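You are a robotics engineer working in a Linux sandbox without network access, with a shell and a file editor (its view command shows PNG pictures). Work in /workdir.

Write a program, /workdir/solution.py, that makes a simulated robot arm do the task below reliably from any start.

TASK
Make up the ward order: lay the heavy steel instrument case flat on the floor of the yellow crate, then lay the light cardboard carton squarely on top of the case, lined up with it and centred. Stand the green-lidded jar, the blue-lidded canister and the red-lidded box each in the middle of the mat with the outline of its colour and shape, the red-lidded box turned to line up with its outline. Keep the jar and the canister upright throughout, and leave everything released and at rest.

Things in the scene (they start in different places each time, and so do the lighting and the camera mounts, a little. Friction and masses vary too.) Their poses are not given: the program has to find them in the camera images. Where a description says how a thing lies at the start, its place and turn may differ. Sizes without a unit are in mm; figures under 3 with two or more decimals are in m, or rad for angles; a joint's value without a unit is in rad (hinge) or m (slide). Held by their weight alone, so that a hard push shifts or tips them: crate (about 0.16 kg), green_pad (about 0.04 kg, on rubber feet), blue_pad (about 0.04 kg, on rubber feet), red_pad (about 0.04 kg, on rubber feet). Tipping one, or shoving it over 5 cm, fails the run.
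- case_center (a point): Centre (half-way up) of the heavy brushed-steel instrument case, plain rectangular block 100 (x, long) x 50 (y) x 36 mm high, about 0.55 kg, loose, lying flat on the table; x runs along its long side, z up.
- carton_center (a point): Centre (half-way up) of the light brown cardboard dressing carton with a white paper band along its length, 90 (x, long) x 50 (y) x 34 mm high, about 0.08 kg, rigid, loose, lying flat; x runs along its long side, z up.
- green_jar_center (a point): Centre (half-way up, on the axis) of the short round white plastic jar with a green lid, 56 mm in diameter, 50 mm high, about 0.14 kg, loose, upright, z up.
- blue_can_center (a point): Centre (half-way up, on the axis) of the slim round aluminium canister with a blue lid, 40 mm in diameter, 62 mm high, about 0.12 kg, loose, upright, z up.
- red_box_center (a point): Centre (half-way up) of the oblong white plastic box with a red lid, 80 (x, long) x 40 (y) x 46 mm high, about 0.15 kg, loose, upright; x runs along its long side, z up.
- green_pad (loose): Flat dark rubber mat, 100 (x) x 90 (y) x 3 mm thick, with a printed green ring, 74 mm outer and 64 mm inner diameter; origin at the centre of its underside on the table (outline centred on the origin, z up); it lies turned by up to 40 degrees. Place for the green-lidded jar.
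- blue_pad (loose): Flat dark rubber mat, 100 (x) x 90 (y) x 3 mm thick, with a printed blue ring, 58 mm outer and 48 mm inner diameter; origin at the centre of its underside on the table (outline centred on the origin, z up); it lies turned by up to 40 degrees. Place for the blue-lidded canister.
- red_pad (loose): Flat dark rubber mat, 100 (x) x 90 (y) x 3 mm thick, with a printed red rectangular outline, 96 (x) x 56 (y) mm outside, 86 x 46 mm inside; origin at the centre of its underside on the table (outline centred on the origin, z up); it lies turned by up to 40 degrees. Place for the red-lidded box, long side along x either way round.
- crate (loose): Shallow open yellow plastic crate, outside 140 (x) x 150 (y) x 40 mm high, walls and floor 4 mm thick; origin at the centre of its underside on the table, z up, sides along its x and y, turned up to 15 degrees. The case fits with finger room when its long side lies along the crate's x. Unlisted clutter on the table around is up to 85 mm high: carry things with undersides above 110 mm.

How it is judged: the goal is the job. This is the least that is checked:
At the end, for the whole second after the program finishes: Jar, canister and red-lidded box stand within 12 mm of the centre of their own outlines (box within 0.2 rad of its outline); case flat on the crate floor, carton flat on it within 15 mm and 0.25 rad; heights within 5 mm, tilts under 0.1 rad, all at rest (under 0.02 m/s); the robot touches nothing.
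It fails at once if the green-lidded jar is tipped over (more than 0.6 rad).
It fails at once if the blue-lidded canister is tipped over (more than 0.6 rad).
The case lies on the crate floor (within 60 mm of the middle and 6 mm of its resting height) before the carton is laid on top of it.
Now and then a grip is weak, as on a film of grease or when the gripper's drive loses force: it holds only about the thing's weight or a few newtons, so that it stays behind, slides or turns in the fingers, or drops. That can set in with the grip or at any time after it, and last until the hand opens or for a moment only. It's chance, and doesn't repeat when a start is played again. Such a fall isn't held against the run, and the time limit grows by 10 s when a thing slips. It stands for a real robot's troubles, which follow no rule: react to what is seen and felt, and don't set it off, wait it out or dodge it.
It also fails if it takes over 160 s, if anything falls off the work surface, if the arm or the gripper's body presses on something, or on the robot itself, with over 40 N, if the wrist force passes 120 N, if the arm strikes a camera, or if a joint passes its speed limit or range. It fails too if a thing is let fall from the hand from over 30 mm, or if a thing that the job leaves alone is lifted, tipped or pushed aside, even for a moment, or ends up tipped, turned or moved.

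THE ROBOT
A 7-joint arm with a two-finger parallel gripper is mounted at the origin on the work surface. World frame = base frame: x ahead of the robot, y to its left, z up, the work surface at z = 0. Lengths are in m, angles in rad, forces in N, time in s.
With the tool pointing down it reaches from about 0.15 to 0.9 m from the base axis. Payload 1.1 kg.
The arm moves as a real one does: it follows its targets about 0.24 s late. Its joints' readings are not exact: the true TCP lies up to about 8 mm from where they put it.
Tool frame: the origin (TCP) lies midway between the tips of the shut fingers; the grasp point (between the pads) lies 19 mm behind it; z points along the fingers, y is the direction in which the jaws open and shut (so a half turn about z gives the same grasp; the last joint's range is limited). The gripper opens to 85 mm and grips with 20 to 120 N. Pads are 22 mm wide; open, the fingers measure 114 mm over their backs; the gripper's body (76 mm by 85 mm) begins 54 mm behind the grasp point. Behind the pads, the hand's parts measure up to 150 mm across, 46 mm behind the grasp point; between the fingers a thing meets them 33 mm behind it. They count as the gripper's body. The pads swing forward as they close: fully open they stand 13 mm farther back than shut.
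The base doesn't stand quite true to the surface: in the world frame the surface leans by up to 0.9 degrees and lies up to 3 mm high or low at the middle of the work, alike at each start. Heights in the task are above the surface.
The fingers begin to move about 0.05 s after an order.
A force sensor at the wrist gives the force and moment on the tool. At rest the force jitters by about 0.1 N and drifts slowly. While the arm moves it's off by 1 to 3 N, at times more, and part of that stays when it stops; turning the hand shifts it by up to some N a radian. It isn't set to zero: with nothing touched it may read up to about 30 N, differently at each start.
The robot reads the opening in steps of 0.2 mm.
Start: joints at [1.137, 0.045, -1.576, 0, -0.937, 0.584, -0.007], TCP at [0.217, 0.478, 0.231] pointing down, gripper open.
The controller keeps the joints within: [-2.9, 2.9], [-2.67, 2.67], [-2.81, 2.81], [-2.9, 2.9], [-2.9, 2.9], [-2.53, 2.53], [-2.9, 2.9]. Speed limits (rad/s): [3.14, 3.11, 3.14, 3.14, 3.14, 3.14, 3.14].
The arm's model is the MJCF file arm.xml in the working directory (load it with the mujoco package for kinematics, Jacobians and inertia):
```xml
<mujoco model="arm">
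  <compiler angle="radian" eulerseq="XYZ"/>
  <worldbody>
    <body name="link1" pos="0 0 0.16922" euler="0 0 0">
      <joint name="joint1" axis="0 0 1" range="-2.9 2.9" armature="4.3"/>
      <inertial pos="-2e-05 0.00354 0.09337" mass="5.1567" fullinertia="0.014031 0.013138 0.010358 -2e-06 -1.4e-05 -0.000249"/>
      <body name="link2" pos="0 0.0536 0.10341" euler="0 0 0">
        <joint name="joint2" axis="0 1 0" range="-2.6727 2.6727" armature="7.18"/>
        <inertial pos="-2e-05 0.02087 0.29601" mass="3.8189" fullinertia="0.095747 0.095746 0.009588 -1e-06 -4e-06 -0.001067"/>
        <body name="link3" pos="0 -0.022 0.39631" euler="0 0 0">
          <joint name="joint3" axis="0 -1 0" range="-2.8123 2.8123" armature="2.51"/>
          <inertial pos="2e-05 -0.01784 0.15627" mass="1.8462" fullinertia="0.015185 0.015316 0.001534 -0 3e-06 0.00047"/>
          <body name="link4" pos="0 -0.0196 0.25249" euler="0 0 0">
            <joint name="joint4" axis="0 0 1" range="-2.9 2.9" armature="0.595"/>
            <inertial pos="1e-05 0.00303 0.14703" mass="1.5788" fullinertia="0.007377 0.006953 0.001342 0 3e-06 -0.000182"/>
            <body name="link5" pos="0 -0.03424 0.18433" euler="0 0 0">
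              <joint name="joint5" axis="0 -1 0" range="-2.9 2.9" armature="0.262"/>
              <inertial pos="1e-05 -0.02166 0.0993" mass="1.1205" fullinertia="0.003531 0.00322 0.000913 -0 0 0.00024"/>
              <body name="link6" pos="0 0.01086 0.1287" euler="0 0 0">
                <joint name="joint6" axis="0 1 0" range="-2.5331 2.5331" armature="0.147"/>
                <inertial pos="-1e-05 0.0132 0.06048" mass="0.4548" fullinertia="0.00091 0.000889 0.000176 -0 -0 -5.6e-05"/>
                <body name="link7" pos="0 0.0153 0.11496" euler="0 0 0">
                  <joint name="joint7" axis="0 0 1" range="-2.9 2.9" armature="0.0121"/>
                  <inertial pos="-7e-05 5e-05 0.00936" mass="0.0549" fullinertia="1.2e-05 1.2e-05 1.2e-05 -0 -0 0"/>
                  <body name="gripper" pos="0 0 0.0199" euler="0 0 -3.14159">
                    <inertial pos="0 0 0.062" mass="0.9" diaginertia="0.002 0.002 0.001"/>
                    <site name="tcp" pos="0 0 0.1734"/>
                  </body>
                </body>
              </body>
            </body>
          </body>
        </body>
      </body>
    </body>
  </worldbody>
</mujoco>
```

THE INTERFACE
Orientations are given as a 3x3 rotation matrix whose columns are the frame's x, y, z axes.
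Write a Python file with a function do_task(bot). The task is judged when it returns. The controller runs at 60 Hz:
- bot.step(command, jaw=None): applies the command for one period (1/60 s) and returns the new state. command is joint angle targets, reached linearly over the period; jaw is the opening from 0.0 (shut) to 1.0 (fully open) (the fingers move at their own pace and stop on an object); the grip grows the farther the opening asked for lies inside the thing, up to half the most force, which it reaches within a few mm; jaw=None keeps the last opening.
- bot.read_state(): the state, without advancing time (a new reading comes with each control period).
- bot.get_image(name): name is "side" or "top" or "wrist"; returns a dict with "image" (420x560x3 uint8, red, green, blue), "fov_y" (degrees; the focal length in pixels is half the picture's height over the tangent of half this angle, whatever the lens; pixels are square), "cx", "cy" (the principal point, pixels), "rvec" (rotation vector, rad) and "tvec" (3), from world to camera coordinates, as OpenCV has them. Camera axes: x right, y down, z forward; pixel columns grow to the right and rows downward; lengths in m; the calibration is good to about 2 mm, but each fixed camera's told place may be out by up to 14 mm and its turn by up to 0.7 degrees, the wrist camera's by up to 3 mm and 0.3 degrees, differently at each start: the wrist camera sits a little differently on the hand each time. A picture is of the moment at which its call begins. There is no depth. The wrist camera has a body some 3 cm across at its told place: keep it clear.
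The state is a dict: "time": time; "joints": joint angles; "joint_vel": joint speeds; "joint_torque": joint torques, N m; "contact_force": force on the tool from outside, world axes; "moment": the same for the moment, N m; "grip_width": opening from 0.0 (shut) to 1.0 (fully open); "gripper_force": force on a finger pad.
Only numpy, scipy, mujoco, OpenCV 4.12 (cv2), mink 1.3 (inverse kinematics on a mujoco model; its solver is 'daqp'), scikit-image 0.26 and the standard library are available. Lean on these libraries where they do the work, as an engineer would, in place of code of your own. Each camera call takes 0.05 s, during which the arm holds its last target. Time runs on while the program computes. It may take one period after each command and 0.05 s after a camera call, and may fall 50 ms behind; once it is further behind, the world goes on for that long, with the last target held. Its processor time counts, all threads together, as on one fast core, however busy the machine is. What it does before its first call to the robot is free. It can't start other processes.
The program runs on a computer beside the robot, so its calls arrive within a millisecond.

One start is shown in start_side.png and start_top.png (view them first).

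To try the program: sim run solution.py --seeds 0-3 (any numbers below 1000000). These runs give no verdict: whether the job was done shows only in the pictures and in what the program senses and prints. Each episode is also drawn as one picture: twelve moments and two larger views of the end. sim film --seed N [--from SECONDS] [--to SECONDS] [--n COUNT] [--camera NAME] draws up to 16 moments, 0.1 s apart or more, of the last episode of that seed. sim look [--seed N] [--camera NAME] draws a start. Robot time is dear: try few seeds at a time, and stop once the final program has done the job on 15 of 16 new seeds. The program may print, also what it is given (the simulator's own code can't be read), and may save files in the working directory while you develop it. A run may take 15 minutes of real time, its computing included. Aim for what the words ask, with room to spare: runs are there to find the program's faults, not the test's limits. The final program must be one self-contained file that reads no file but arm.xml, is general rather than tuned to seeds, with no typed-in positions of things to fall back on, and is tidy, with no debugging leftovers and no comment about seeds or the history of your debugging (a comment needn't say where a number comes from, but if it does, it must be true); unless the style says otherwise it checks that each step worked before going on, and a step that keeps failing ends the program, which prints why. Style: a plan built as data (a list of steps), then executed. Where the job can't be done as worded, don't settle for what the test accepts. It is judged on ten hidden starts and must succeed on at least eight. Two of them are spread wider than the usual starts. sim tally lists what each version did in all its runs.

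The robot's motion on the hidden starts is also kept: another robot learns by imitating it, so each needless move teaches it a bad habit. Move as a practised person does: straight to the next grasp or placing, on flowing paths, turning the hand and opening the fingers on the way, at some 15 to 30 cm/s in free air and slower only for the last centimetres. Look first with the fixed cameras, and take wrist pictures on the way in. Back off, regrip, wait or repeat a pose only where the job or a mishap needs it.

View /workdir/start_side.png

View /workdir/start_top.png

```bash
cd /workdir; ls -la; sim --help; sim run --help; sim look --help; nproc; python -V
```

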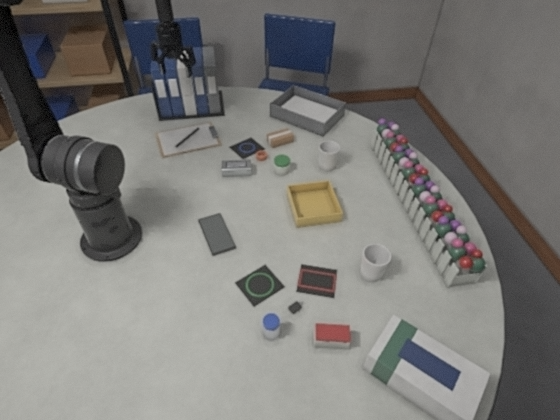

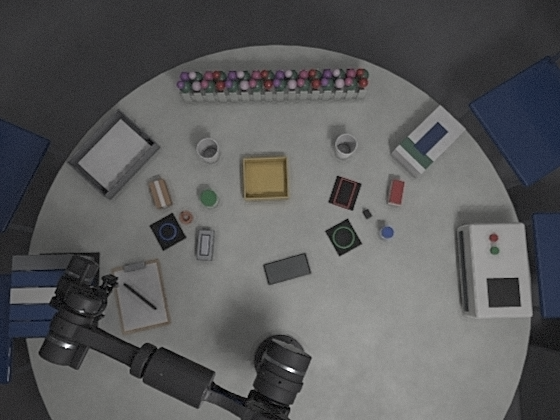

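```text
total 656
drwxr-xr-x  3 agent agent   4096 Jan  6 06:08 .
drwxr-xr-x 23 root  root    4096 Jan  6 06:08 ..
-rw-r--r--  1 agent agent   2405 Jan  1  1970 arm.xml
drwxr-xr-x  2 agent agent   4096 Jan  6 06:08 pics
-rw-r--r--  1 agent agent 311548 Jan  1  1970 start_side.png
-rw-r--r--  1 agent agent 338475 Jan  1  1970 start_top.png
usage: sim [-h] {run,look,film,tally} ...

positional arguments:
  {run,look,film,tally}

options:
  -h, --help            show this help message and exit
usage: sim run [-h] [--seeds SEEDS] [--film] program

positional arguments:
  program

options:
  -h, --help     show this help message and exit
  --seeds SEEDS
  --film
usage: sim look [-h] [--seed SEED] [--camera CAMERA]

options:
  -h, --help       show this help message and exit
  --seed SEED
  --camera CAMERA
4
Python 3.13.15
```

```bash
cd /workdir; for s in 0 1 2 3 4 5; do sim look --seed $s --camera top; done; sim look --seed 0 --camera wrist; sim look --seed 0; ls -la pics; sim tally
```

```text
picture: /workdir/pics/look_1.png
picture: /workdir/pics/look_2.png
picture: /workdir/pics/look_3.png
picture: /workdir/pics/look_4.png
picture: /workdir/pics/look_5.png
picture: /workdir/pics/look_6.png
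picture: /workdir/pics/look_7.png
picture: /workdir/pics/look_8.png
total 2668
drwxr-xr-x 2 agent agent   4096 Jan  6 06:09 .
drwxr-xr-x 3 agent agent   4096 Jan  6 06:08 ..
-rw-r--r-- 1 agent agent 337715 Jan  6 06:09 look_1.png
-rw-r--r-- 1 agent agent 336448 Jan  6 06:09 look_2.png
-rw-r--r-- 1 agent agent 342551 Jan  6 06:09 look_3.png
-rw-r--r-- 1 agent agent 337189 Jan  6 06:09 look_4.png
-rw-r--r-- 1 agent agent 334375 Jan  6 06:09 look_5.png
-rw-r--r-- 1 agent agent 347651 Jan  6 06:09 look_6.png
-rw-r--r-- 1 agent agent 347784 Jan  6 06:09 look_7.png
-rw-r--r-- 1 agent agent 324455 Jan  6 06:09 look_8.png
no runs yet
```

```bash
cd /workdir; python -c "
import cv2,numpy as np
ims=[cv2.resize(cv2.imread(f'pics/look_{i}.png')[90:330,110:450],None,fx=2.6,fy=2.6,interpolation=cv2.INTER_CUBIC) for i in range(1,7)]
cv2.imwrite('m.png',np.vstack([np.hstack(ims[i:i+2]) for i in (0,2,4)]))"
```

View /workdir/m.png

View /workdir/pics/look_7.png

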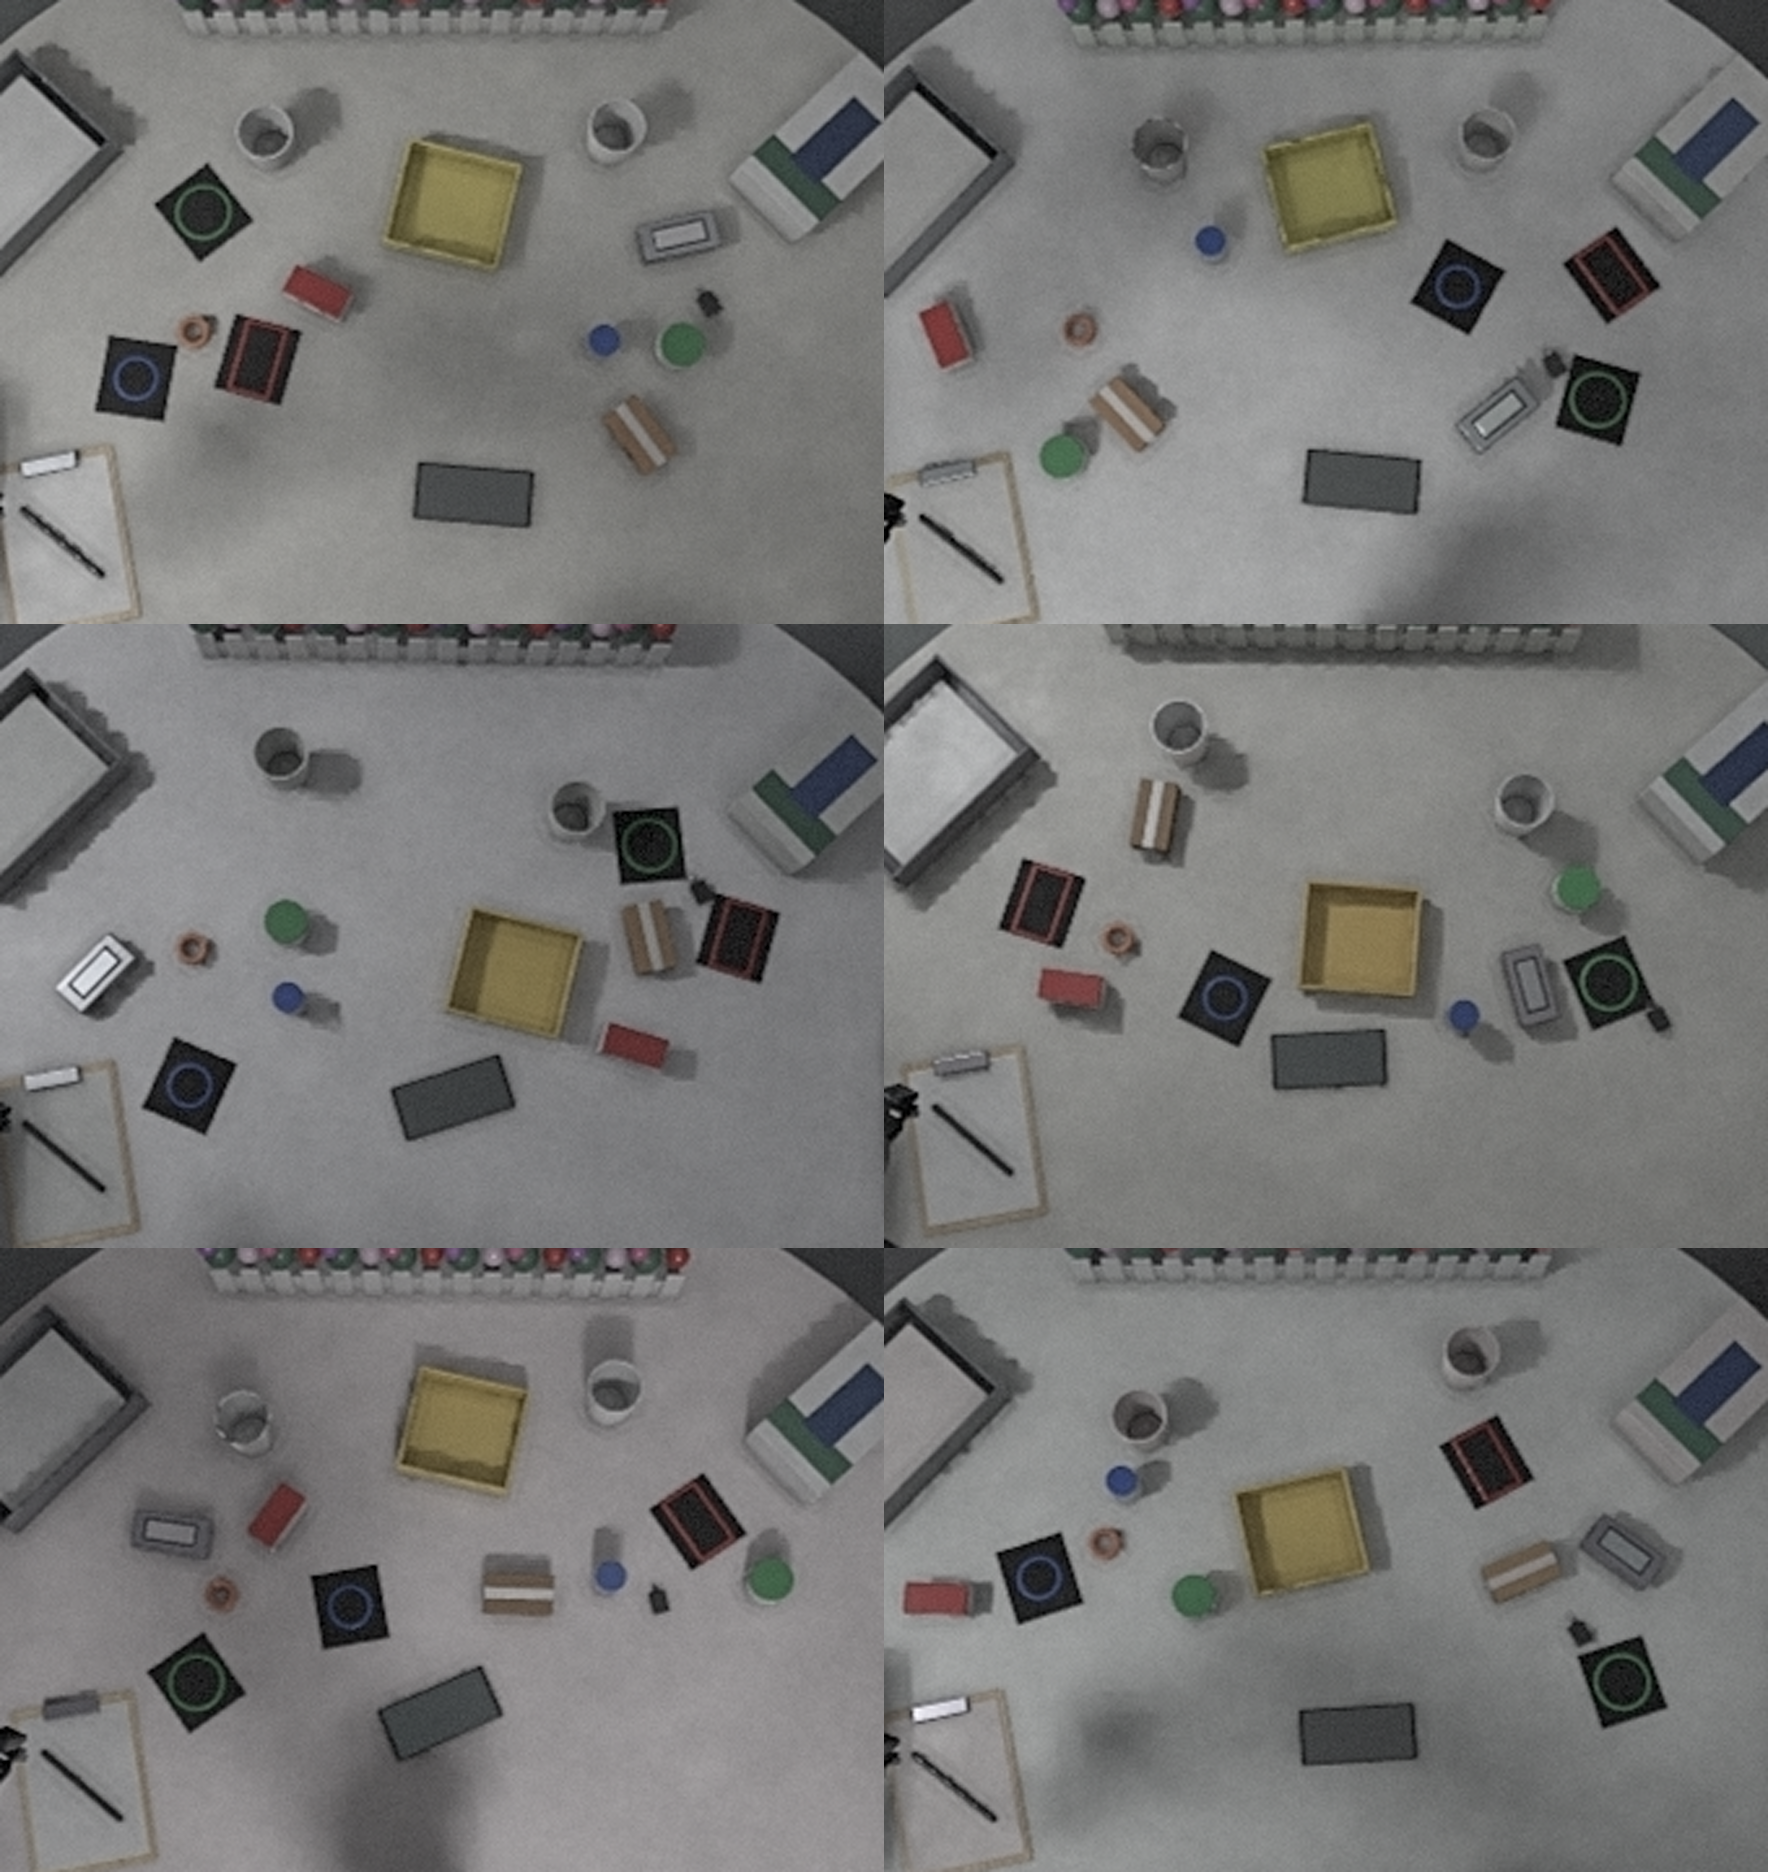

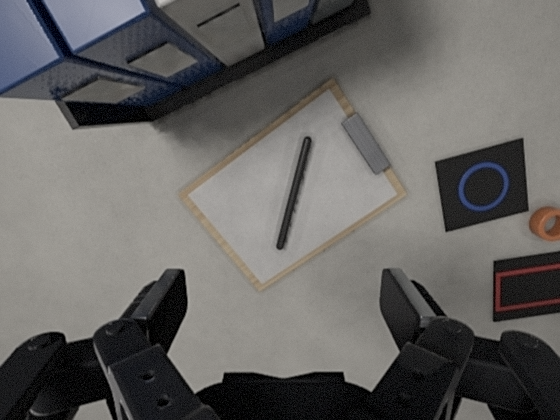

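```bash
cd /workdir; mkdir -p data; cat > probe0.py <<'E'
import pickle, time, numpy as np
def do_task(bot):
    s=bot.read_state()
    d={n:bot.get_image(n) for n in ("top","side","wrist")}
    d['state']=s
    pickle.dump(d,open(f'/workdir/data/start_{time.time_ns()}.pkl','wb'))
    for n in ("top","side","wrist"):
        print(n,{k:(np.round(v,4) if k!='image' else v.shape) for k,v in d[n].items()})
    print(s)
E
time sim run probe0.py --seeds 0-2; ls data pics
```

```text
seed 0: ran (1.45 s)
  peaks (forces smoothed over 0.04 s; joint_speed as a share of its limit): {'wrist_N': 0.02, 'joint_speed': 0.0}
  printed:
    top {'image': (420, 560, 3), 'fov_y': np.float64(46.3272), 'cx': np.float64(277.9791), 'cy': np.float64(210.1938), 'rvec': array([ 2.1377, -2.1654,  0.1515]), 'tvec': array([-0.007 ,  0.513 ,  1.5927])}
    side {'image': (420, 560, 3), 'fov_y': np.float64(56.5977), 'cx': np.float64(278.2847), 'cy': np.float64(212.7286), 'rvec': array([ 2.3299, -0.2543,  0.0999]), 'tvec': array([-0.496 ,  0.1019,  1.1009])}
    wrist {'image': (420, 560, 3), 'fov_y': np.float64(65.2548), 'cx': np.float64(284.4672), 'cy': np.float64(206.8668), 'rvec': array([-2.7855,  0.6029,  0.0888]), 'tvec': array([-0.0028,  0.4632,  0.5316])}
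    {'time': 0.0, 'joints': array([ 1.13649623e+00,  4.51968077e-02, -1.57652992e+00,  8.07041996e-05,
           -9.36934069e-01,  5.84387977e-01, -7.48803819e-03]), 'joint_vel': array([-4.05216705e-03, -1.58613947e-03, -3.39059941e-03,  9.49641343e-05,
            2.22015022e-03,  5.86984150e-03,  3.91544698e-04]), 'joint_torque': array([-1.61637061e-01, -2.94134227e+01,  2.14812998e+01, -7.04246081e-01,
            1.58928294e+00, -2.43172361e-02,  4.61242799e-02]), 'contact_force': array([  3.55698828,   6.89150719, -11.5467811 ]), 'moment': array([ 0.15591474, -0.20648123, -0.07756052]), 'gripper_force': 0.0, 'grip_width': 0.9988875878220139}
seed 1: ran (1.45 s)
  peaks (forces smoothed over 0.04 s; joint_speed as a share of its limit): {'wrist_N': 0.02, 'joint_speed': 0.0}
  printed:
    top {'image': (420, 560, 3), 'fov_y': np.float64(46.3272), 'cx': np.float64(277.9791), 'cy': np.float64(210.1938), 'rvec': array([ 2.1215, -2.1651,  0.1475]), 'tvec': array([0.0253, 0.4983, 1.6078])}
    side {'image': (420, 560, 3), 'fov_y': np.float64(56.5977), 'cx': np.float64(278.2847), 'cy': np.float64(212.7286), 'rvec': array([ 2.3396, -0.2991,  0.0856]), 'tvec': array([-0.4932,  0.1226,  1.1019])}
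    wrist {'image': (420, 560, 3), 'fov_y': np.float64(65.2548), 'cx': np.float64(284.4672), 'cy': np.float64(206.8668), 'rvec': array([-2.7855,  0.6029,  0.0888]), 'tvec': array([-0.0028,  0.4632,  0.5316])}
    {'time': 0.0, 'joints': array([ 1.13650396e+00,  4.52038905e-02, -1.57654070e+00,  7.30112942e-05,
           -9.36931885e-01,  5.84408420e-01, -7.50331418e-03]), 'joint_vel': array([-0.00348749, -0.00015206,  0.00397674,  0.00343558,  0.00270488,
            0.00293871,  0.00149786]), 'joint_torque': array([-1.54913306e-01, -2.93633916e+01,  2.15053516e+01, -6.44689619e-01,
            1.63385003e+00, -5.10177780e-03,  4.53409270e-02]), 'contact_force': array([ 1.04144794, -6.53067798, -2.97643609]), 'moment': array([-0.06560293,  0.01767663, -0.08199188]), 'gripper_force': 0.0, 'grip_width': 0.9988875878220139}
seed 2: ran (1.45 s)
  peaks (forces smoothed over 0.04 s; joint_speed as a share of its limit): {'wrist_N': 0.02, 'joint_speed': 0.0}
  printed:
    top {'image': (420, 560, 3), 'fov_y': np.float64(46.3272), 'cx': np.float64(277.9791), 'cy': np.float64(210.1938), 'rvec': array([ 2.1702, -2.1385,  0.177 ]), 'tvec': array([-0.017 ,  0.521 ,  1.6185])}
    side {'image': (420, 560, 3), 'fov_y': np.float64(56.5977), 'cx': np.float64(278.2847), 'cy': np.float64(212.7286), 'rvec': array([ 2.3607, -0.2751,  0.1233]), 'tvec': array([-0.5163,  0.1117,  1.1038])}
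    wrist {'image': (420, 560, 3), 'fov_y': np.float64(65.2548), 'cx': np.float64(284.4672), 'cy': np.float64(206.8668), 'rvec': array([-2.7855,  0.6029,  0.0888]), 'tvec': array([-0.0028,  0.4632,  0.5316])}
    {'time': 0.0, 'joints': array([ 1.13651436e+00,  4.52041551e-02, -1.57653573e+00,  7.99834932e-05,
           -9.36940294e-01,  5.84414620e-01, -7.49816358e-03]), 'joint_vel': array([ 0.00221655,  0.00138865,  0.00212161, -0.00272022,  0.00222818,
            0.00096838,  0.00030419]), 'joint_torque': array([-1.62539642e-01, -2.94093145e+01,  2.14305761e+01, -7.04791803e-01,
            1.60298950e+00, -2.09216947e-02, -7.99229498e-03]), 'contact_force': array([-0.26545532, -2.52082162, -9.8987041 ]), 'moment': array([ 0.09846802,  0.13429615, -0.03845578]), 'gripper_force': 0.0, 'grip_width': 0.9988875878220139}
3 run
data:
start_1799215789451598545.pkl
start_1799215789481523577.pkl
start_1799215789639002120.pkl

pics:
look_1.png
look_2.png
look_3.png
look_4.png
look_5.png
look_6.png
look_7.png
look_8.png

real	0m2.741s
user	0m0.034s
sys	0m0.001s
```

```bash
cd /workdir; cat > an0.py <<'E'
import pickle,glob,numpy as np,mujoco,cv2
np.set_printoptions(precision=4,suppress=True)
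m=mujoco.MjModel.from_xml_path('arm.xml');d=mujoco.MjData(m)
for f in sorted(glob.glob('data/start_*')):
    D=pickle.load(open(f,'rb'))
    d.qpos[:]=D['state']['joints'];mujoco.mj_forward(m,d)
    P=d.site_xpos[0].copy();Rt=d.site_xmat[0].reshape(3,3).copy()
    print(P,'\n',Rt)
    for n in('top','side','wrist'):
        R=cv2.Rodrigues(D[n]['rvec'])[0];c=-R.T@D[n]['tvec']
        print(n,c,R[2])
    print(Rt.T@(c-P));print(Rt.T@R.T)
E
python an0.py; python -c "
import cv2
cv2.imwrite('m.png',cv2.resize(cv2.imread('pics/look_1.png'),None,fx=3,fy=3,interpolation=cv2.INTER_CUBIC))"
```

View /workdir/m.png

```text
[0.2171 0.4775 0.2306] 
 [[ 0.414   0.9103 -0.0007]
 [ 0.9103 -0.414  -0.0013]
 [-0.0015 -0.0001 -1.    ]]
top [0.2624 0.0065 1.6628] [ 0.1437  0.0053 -0.9896]
side [ 0.3357 -0.7955  0.8527] [ 0.1507  0.6903 -0.7077]
wrist [0.2496 0.5439 0.3729] [-0.1201 -0.2666 -0.9563]
[ 0.0737  0.0021 -0.1425]
[[ 0.0006 -0.9567 -0.291 ]
 [ 1.      0.0003  0.0012]
 [-0.001  -0.291   0.9567]]
[0.2171 0.4775 0.2306] 
 [[ 0.414   0.9103 -0.0007]
 [ 0.9103 -0.414  -0.0013]
 [-0.0015 -0.0001 -1.    ]]
top [ 0.2897 -0.0071  1.648 ] [ 0.1371 -0.0039 -0.9906]
side [ 0.3358 -0.809   0.8373] [ 0.1493  0.7016 -0.6967]
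wrist [0.2496 0.5439 0.3729] [-0.1201 -0.2666 -0.9563]
[ 0.0737  0.0021 -0.1425]
[[ 0.0007 -0.9567 -0.291 ]
 [ 1.      0.0003  0.0012]
 [-0.001  -0.291   0.9567]]
[0.2171 0.4775 0.2306] 
 [[ 0.414   0.9103 -0.0007]
 [ 0.9103 -0.414  -0.0013]
 [-0.0015 -0.0001 -1.    ]]
top [0.2809 0.0196 1.6769] [ 0.1451 -0.0175 -0.9893]
side [ 0.3343 -0.7866  0.8758] [ 0.1684  0.6743 -0.719 ]
wrist [0.2496 0.5439 0.3729] [-0.1201 -0.2666 -0.9563]
[ 0.0737  0.0021 -0.1425]
[[ 0.0006 -0.9567 -0.291 ]
 [ 1.      0.0003  0.0012]
 [-0.001  -0.291   0.9567]]
```

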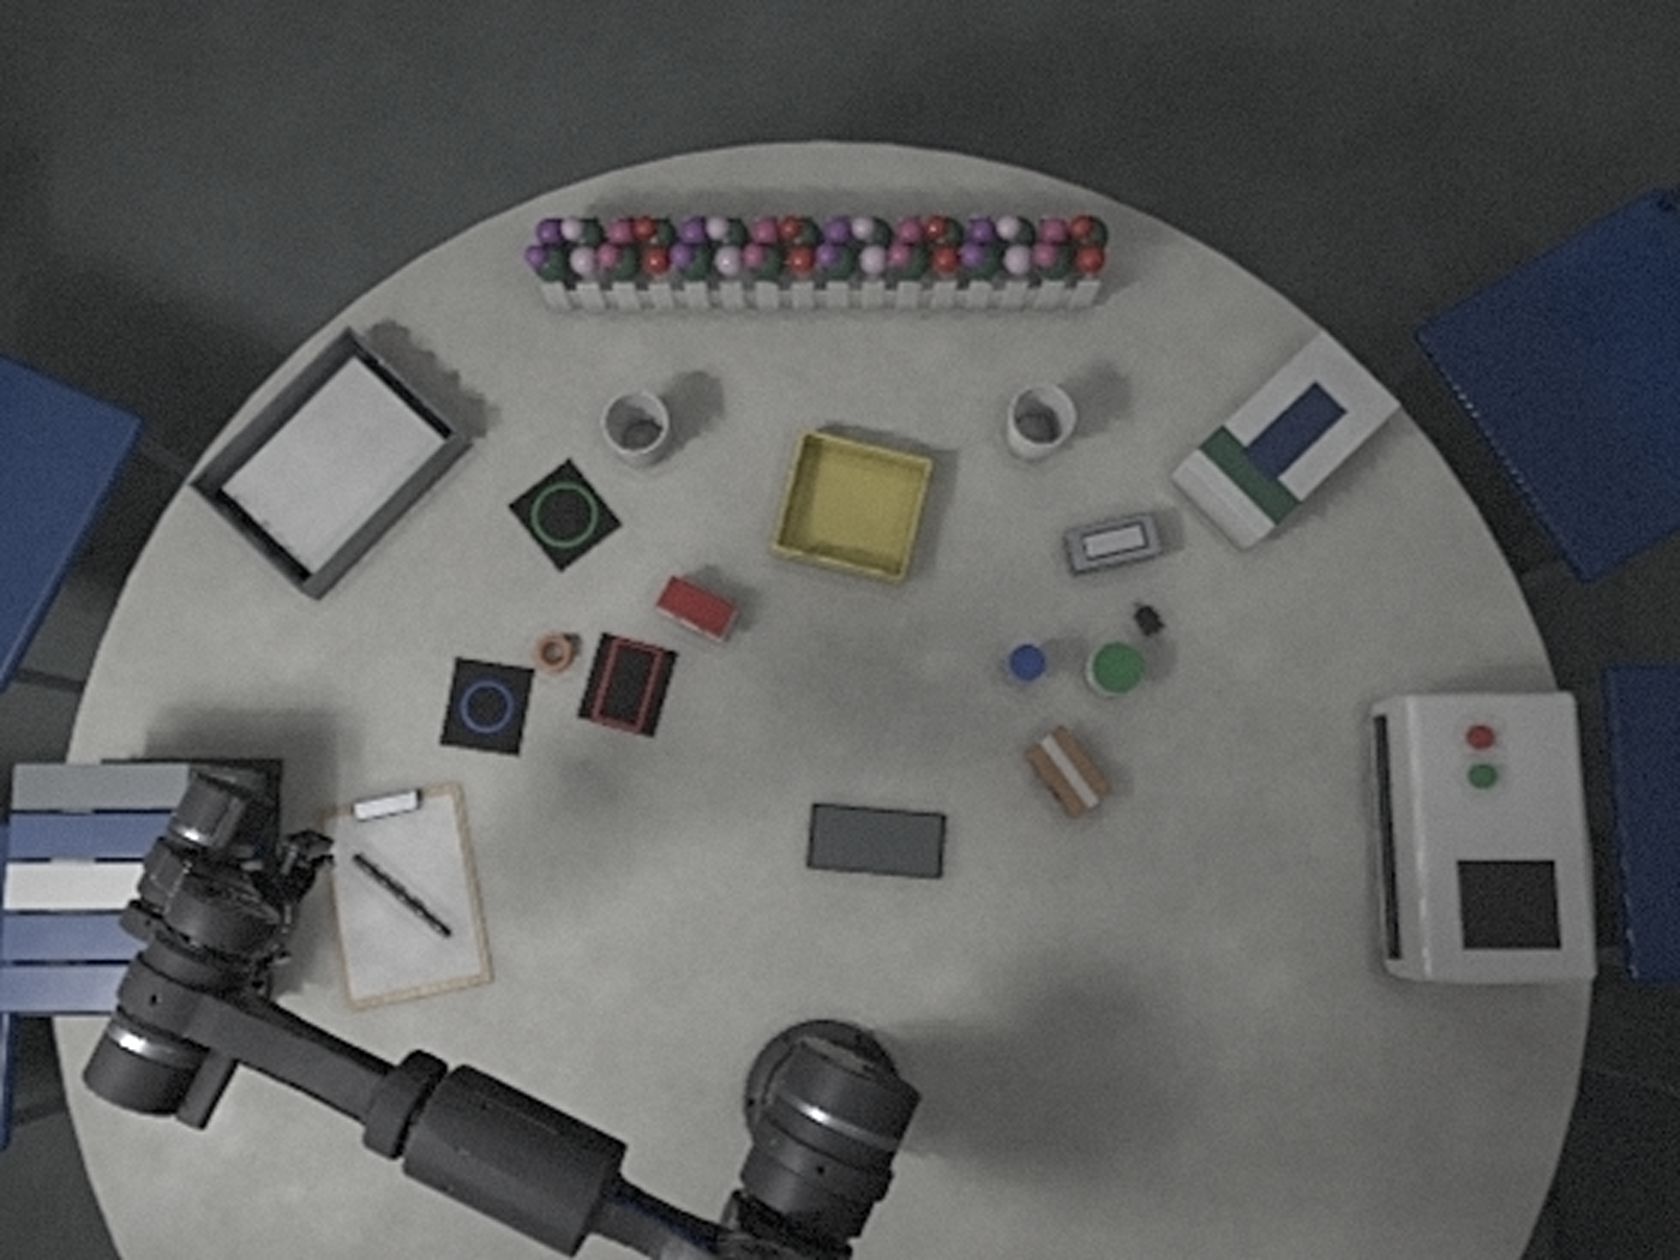

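```bash
cd /workdir; cat > probe1.py <<'E'
import pickle, time, numpy as np, mujoco, mink, cv2
def do_task(bot):
    m=mujoco.MjModel.from_xml_path('arm.xml'); c=mink.Configuration(m)
    ft=mink.FrameTask('tcp','site',1.0,0.5,lm_damping=0); pt=mink.PostureTask(m,cost=[1e-4,1e-2,1e-2,5e-2,1e-2,1e-2,1e-4])
    s=bot.read_state(); c.update(s['joints']); pt.set_target(s['joints'].copy())
    top=bot.get_image('top'); log=[]; ims=[]
    def bp(u,v,z):
        R=cv2.Rodrigues(top['rvec'])[0];o=-R.T@top['tvec'];f=210/np.tan(np.radians(top['fov_y']/2))
        r=R.T@[(u/3-top['cx'])/f,(v/3-top['cy'])/f,1];return o+r*(z-o[2])/r[2]
    T=c.get_transform_frame_to_world('tcp','site'); R=T.rotation().as_matrix()
    cur=np.r_[T.translation(),np.arctan2(R[1,0],R[0,0])]
    def put(p,jaw=None):
        cs,sn=np.cos(p[3]),np.sin(p[3])
        ft.set_target(mink.SE3.from_rotation_and_translation(mink.SO3.from_matrix(np.array([[cs,sn,0],[sn,-cs,0],[0,0,-1]])),p[:3]))
        for _ in range(2): c.integrate_inplace(mink.solve_ik(c,[ft,pt],1/60,'daqp',1e-6),1/60)
        st=bot.step(c.q.copy(),jaw); log.append((c.q.copy(),st))
    def shot():
        st=bot.read_state(); ims.append((bot.get_image('wrist'),st,bot.read_state()))
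    def go(g,Tm,jaw=None,mid=False):
        nonlocal cur
        n=int(Tm*60)
        for i in range(1,n+1):
            u=i/n;put(cur+(g-cur)*(10*u**3-15*u**4+6*u**5),jaw)
            if mid and i==int(n*.7): shot()
        cur=np.array(g)
    for (u,v,yaw) in [(560,640,.5),(690,600,.2),(850,510,0),(1115,545,-.3),(1080,700,-.5)]:
        p=bp(u,v,.03); go(np.r_[p[:2],.16,yaw],1.5,mid=True); go(cur,.5); shot()
        print(p)
    p=bp(1115,542,.036); yaw=np.radians(-78)
    go(np.r_[p[:2],.09,yaw],1.5,mid=True);go(cur,.5);shot()
    for j in (.8,.6,.4,0):
        go(cur,.6,j);shot()
    pickle.dump((top,log,ims),open('/workdir/data/fly0.pkl','wb'))
E
sim run probe1.py --seeds 0; cat > an1.py <<'E'
import pickle,numpy as np,cv2
top,log,ims=pickle.load(open('data/fly0.pkl','rb'))
I=[i[0]['image'][...,::-1] for i in ims]
print(len(I))
cv2.imwrite('m.png',np.vstack([np.hstack(I[i:i+4]) for i in range(0,16,4)]))
for i in ims: print(i[1]['time'],i[2]['time'],i[1]['grip_width'])
E
python an1.py; python -c "import matplotlib"
```

View /workdir/m.png

```text
seed 0: ran (16.55 s)
  peaks (forces smoothed over 0.04 s; joint_speed as a share of its limit): {'wrist_N': 0.94, 'joint_speed': 0.34}
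  printed:
    [0.50688528 0.29002701 0.03      ]
    [0.54993144 0.14606728 0.03      ]
    [ 0.64990612 -0.03336289  0.03      ]
    [ 0.6062157  -0.32923417  0.03      ]
    [ 0.43286022 -0.28381968  0.03      ]
seed 0 drawn, picture: /workdir/pics/film_4_0.png
1 run
16
1.0833 1.1333 0.9988875878220139
2.1 2.15 0.9988875878220139
3.1833 3.2333 0.9988875878220139
4.2 4.25 0.9988875878220139
5.2833 5.3333 0.9988875878220139
6.3 6.35 0.9988875878220139
7.3833 7.4333 0.9988875878220139
8.4 8.45 0.9988875878220139
9.4833 9.5333 0.9988875878220139
10.5 10.55 0.9988875878220139
11.5833 11.6333 0.9988875878220139
12.6 12.65 0.9988875878220139
13.25 13.3 0.8007611241217798
13.9 13.95 0.5998829039812645
14.55 14.6 0.3990046838407494
15.2 15.25 0.0
Traceback (most recent call last):
  File "<string>", line 1, in <module>
    import matplotlib
ModuleNotFoundError: No module named 'matplotlib'
```

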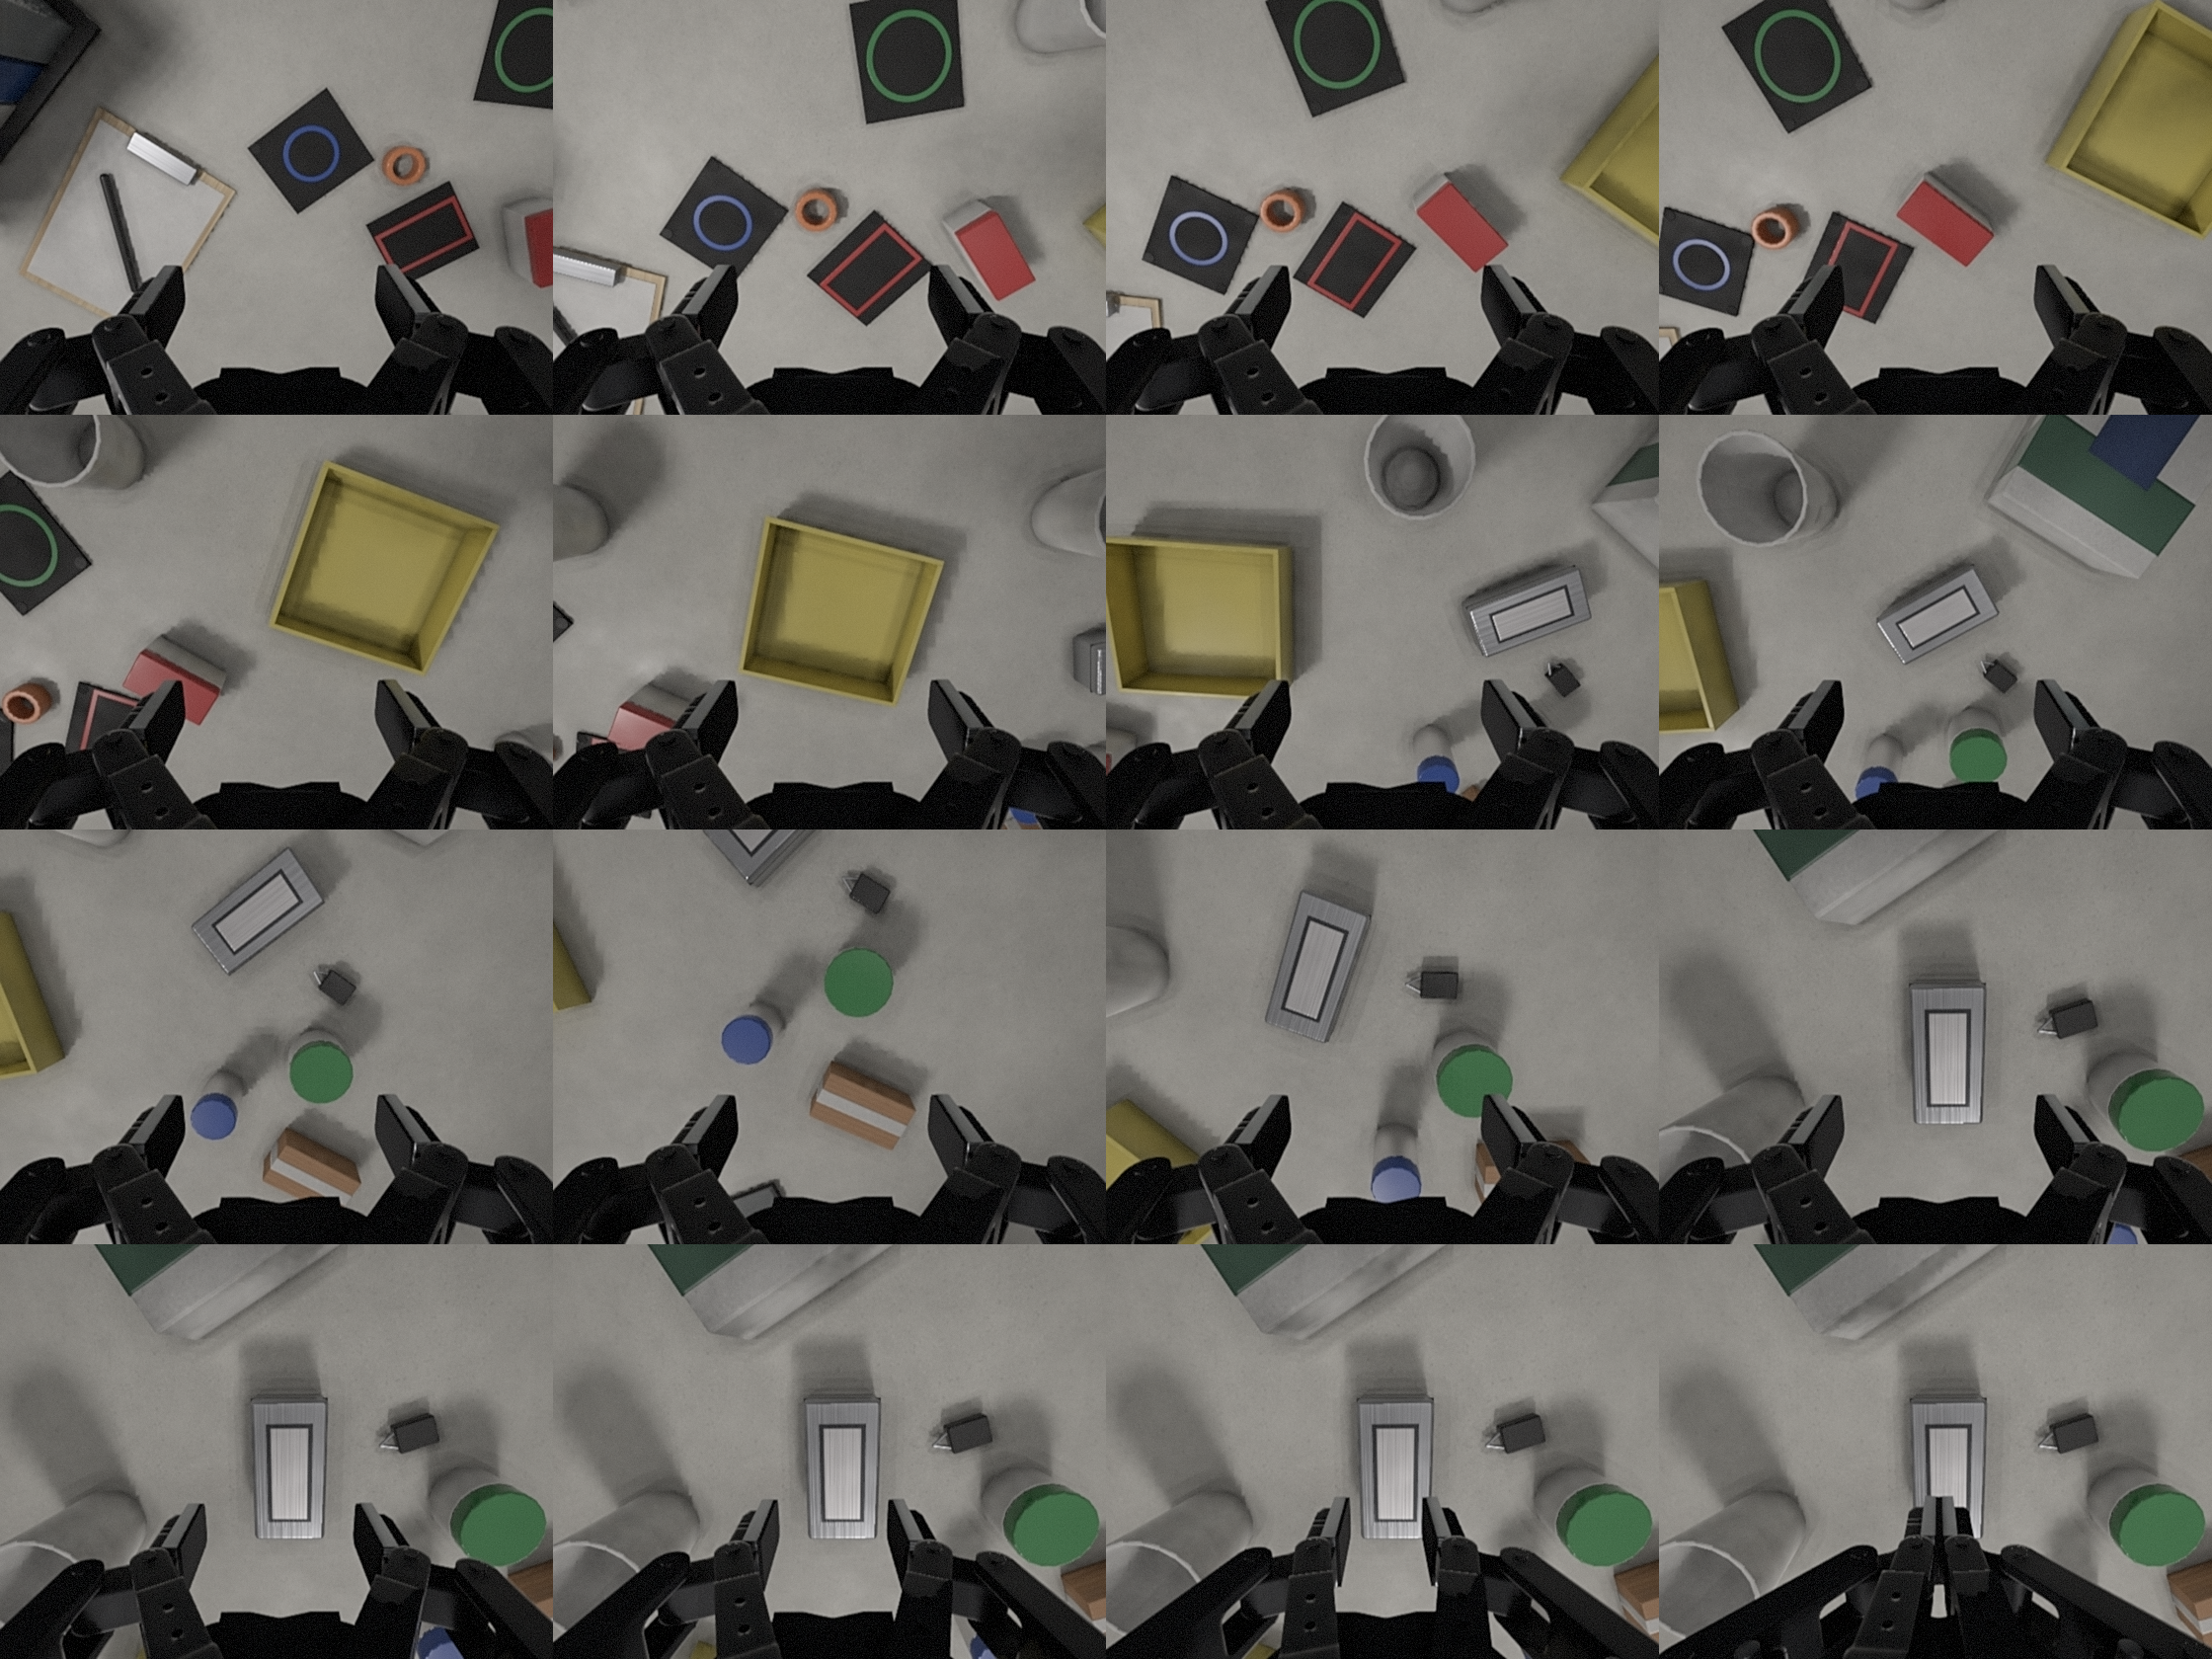

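```bash
cd /workdir; cat > an2.py <<'E'
import pickle,numpy as np,cv2,mujoco
from scipy.optimize import least_squares
from scipy.signal import lsim
np.set_printoptions(precision=4,suppress=True,linewidth=150)
top,log,ims=pickle.load(open('data/fly0.pkl','rb'))
t=np.array([s['time'] for q,s in log]);C=np.array([q for q,s in log]);Q=np.array([s['joints'] for q,s in log])
tt=np.arange(t[0],t[-1],1/240)
def cmd(j,x):
    T=np.stack([t-1/60,t],1).ravel();V=np.stack([np.r_[C[0,j],C[:-1,j]],C[:,j]],1).ravel();T=np.maximum.accumulate(T)
    return np.interp(x,T,V)
for j in (0,1,2,4,5,6):
    def res(p):
        u=cmd(j,tt-p[0]);_,y,_=lsim(([1],[p[2]**2,p[1],1]),u-u[0],tt-tt[0]);return np.interp(t,tt,y+u[0])-Q[:,j]
    r=least_squares(res,[.1,.12,.05]);print(j,r.x,np.abs(r.fun).max(),np.ptp(Q[:,j]))
F=np.array([s['contact_force'] for q,s in log]);print(F[::20])
m=mujoco.MjModel.from_xml_path('arm.xml');d=mujoco.MjData(m)
for im,st,_ in ims:
    d.qpos[:]=st['joints'];mujoco.mj_forward(m,d);P=d.site_xpos[0];Rt=d.site_xmat[0].reshape(3,3)
    R=cv2.Rodrigues(im['rvec'])[0];c=-R.T@im['tvec'];print(P,Rt.T@(c-P),(Rt.T@R.T)[:,2])
def ortho(im,c,z,half=.08,res=.00025):
    R=cv2.Rodrigues(im['rvec'])[0];f=210/np.tan(np.radians(im['fov_y']/2))
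    g=np.arange(-half,half,res);X,Y=np.meshgrid(g,g);cs,sn=np.cos(c[2]),np.sin(c[2])
    p=np.stack([c[0]+cs*X-sn*Y,c[1]+sn*X+cs*Y,X*0+z],-1)@R.T+im['tvec']
    return cv2.remap(im['image'][...,::-1].copy(),np.float32(f*p[...,0]/p[...,2]+im['cx']),np.float32(f*p[...,1]/p[...,2]+im['cy']),cv2.INTER_CUBIC)
cv2.imwrite('m.png',np.vstack([np.hstack([ortho(ims[11][0],(.6,-.32,np.radians(-78)),.036),ortho(ims[6][0],(.6,-.32,np.radians(-78)),.036)]),np.hstack([ortho(ims[9][0],(.36,-.26,.6),.034),ortho(ims[3][0],(.55,.14,1.1),.046)])]))
E
python an2.py
```

View /workdir/m.png

```text
0 [0.0753 0.1553 0.0596] 0.0033514902622314713 1.7243618795000681
1 [0.1125 0.1294 0.0105] 0.005311672375967302 0.4837639270165467
2 [0.0939 0.1476 0.0433] 0.006205697999118076 0.4565329191191321
4 [ 0.1125  0.1419 -0.0055] 0.0027235213458510765 0.19822544313442747
5 [0.107  0.1469 0.0015] 0.004024165920279876 0.1744826660266417
6 [0.0282 0.2036 0.101 ] 0.0015432898182726473 1.0642657261159933
[[  3.565    6.9769 -11.6338]
 [  2.6324   7.346  -11.0461]
 [  2.129    6.7265 -11.7199]
 [  3.6892   8.0845 -11.7574]
 [  4.5874   5.5447 -11.6855]
 [  3.9174   6.6143 -11.9167]
 [  4.2357   6.6254 -11.8034]
 [  4.0692   6.7398 -11.7224]
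 [  4.6342   7.3267 -11.575 ]
 [  4.1226   6.2967 -12.1038]
 [  4.9439   5.6437 -12.0543]
 [  4.7847   6.0494 -11.624 ]
 [  4.6802   6.2914 -11.5587]
 [  4.7957   6.7312 -11.5869]
 [  5.0842   7.2028 -11.285 ]
 [  5.3525   4.9675 -11.5705]
 [  4.5083   5.7613 -11.1087]
 [  4.9183   5.8503 -11.3734]
 [  4.7271   5.9265 -11.5989]
 [  5.4273   6.4094 -11.2499]
 [  5.4589   5.6014 -11.1932]
 [  5.373    5.7498 -11.2235]
 [  4.1083   5.2253 -11.2233]
 [  5.       5.4814 -11.458 ]
 [  4.6955   5.4046 -11.4045]
 [  5.387    5.3735 -11.5285]
 [  5.5654   4.8419 -10.9849]
 [  5.0292   4.5728 -11.2203]
 [  4.6315   5.0803 -11.1197]
 [  4.8891   5.2261 -11.6249]
 [  4.8899   4.855  -11.491 ]
 [  4.9203   5.0231 -11.363 ]
 [  3.9015   5.6845 -11.1315]
 [  3.8577   4.5324 -11.5064]
 [  5.3061   3.5234 -11.8919]
 [  3.9141   4.1583 -11.6449]
 [  3.7207   3.9452 -11.4652]
 [  3.9739   4.0097 -11.4777]
 [  4.0034   4.0783 -11.7074]
 [  3.8512   4.0531 -11.4272]
 [  3.8399   4.1058 -11.3617]
 [  3.9559   3.8587 -11.6098]
 [  3.8782   4.0083 -11.5135]
 [  3.7365   4.0312 -11.482 ]]
[0.3801 0.3721 0.1921] [ 0.0737  0.0021 -0.1425] [-0.291   0.0012  0.9567]
[0.5063 0.2906 0.1603] [ 0.0737  0.0021 -0.1425] [-0.291   0.0012  0.9567]
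[0.5321 0.2081 0.1602] [ 0.0737  0.0021 -0.1425] [-0.291   0.0012  0.9567]
[0.5498 0.1464 0.16  ] [ 0.0737  0.0021 -0.1425] [-0.291   0.0012  0.9567]
[0.6067 0.0444 0.16  ] [ 0.0737  0.0021 -0.1425] [-0.291   0.0012  0.9567]
[ 0.6496 -0.0328  0.1601] [ 0.0737  0.0021 -0.1425] [-0.291   0.0012  0.9567]
[ 0.6254 -0.2011  0.1603] [ 0.0737  0.0021 -0.1425] [-0.291   0.0012  0.9567]
[ 0.6062 -0.3283  0.1601] [ 0.0737  0.0021 -0.1425] [-0.291   0.0012  0.9567]
[ 0.5087 -0.3043  0.1608] [ 0.0737  0.0021 -0.1425] [-0.291   0.0012  0.9567]
[ 0.4332 -0.2839  0.1599] [ 0.0737  0.0021 -0.1425] [-0.291   0.0012  0.9567]
[ 0.5297 -0.3101  0.1213] [ 0.0737  0.0021 -0.1425] [-0.291   0.0012  0.9567]
[ 0.6079 -0.3281  0.0903] [ 0.0737  0.0021 -0.1425] [-0.291   0.0012  0.9567]
[ 0.6083 -0.328   0.09  ] [ 0.0737  0.0021 -0.1425] [-0.291   0.0011  0.9567]
[ 0.6083 -0.3281  0.09  ] [ 0.0737  0.0021 -0.1425] [-0.291   0.0012  0.9567]
[ 0.6083 -0.3281  0.09  ] [ 0.0736  0.0021 -0.1425] [-0.291   0.0012  0.9567]
[ 0.6083 -0.3281  0.09  ] [ 0.0737  0.0021 -0.1425] [-0.291   0.0012  0.9567]
```

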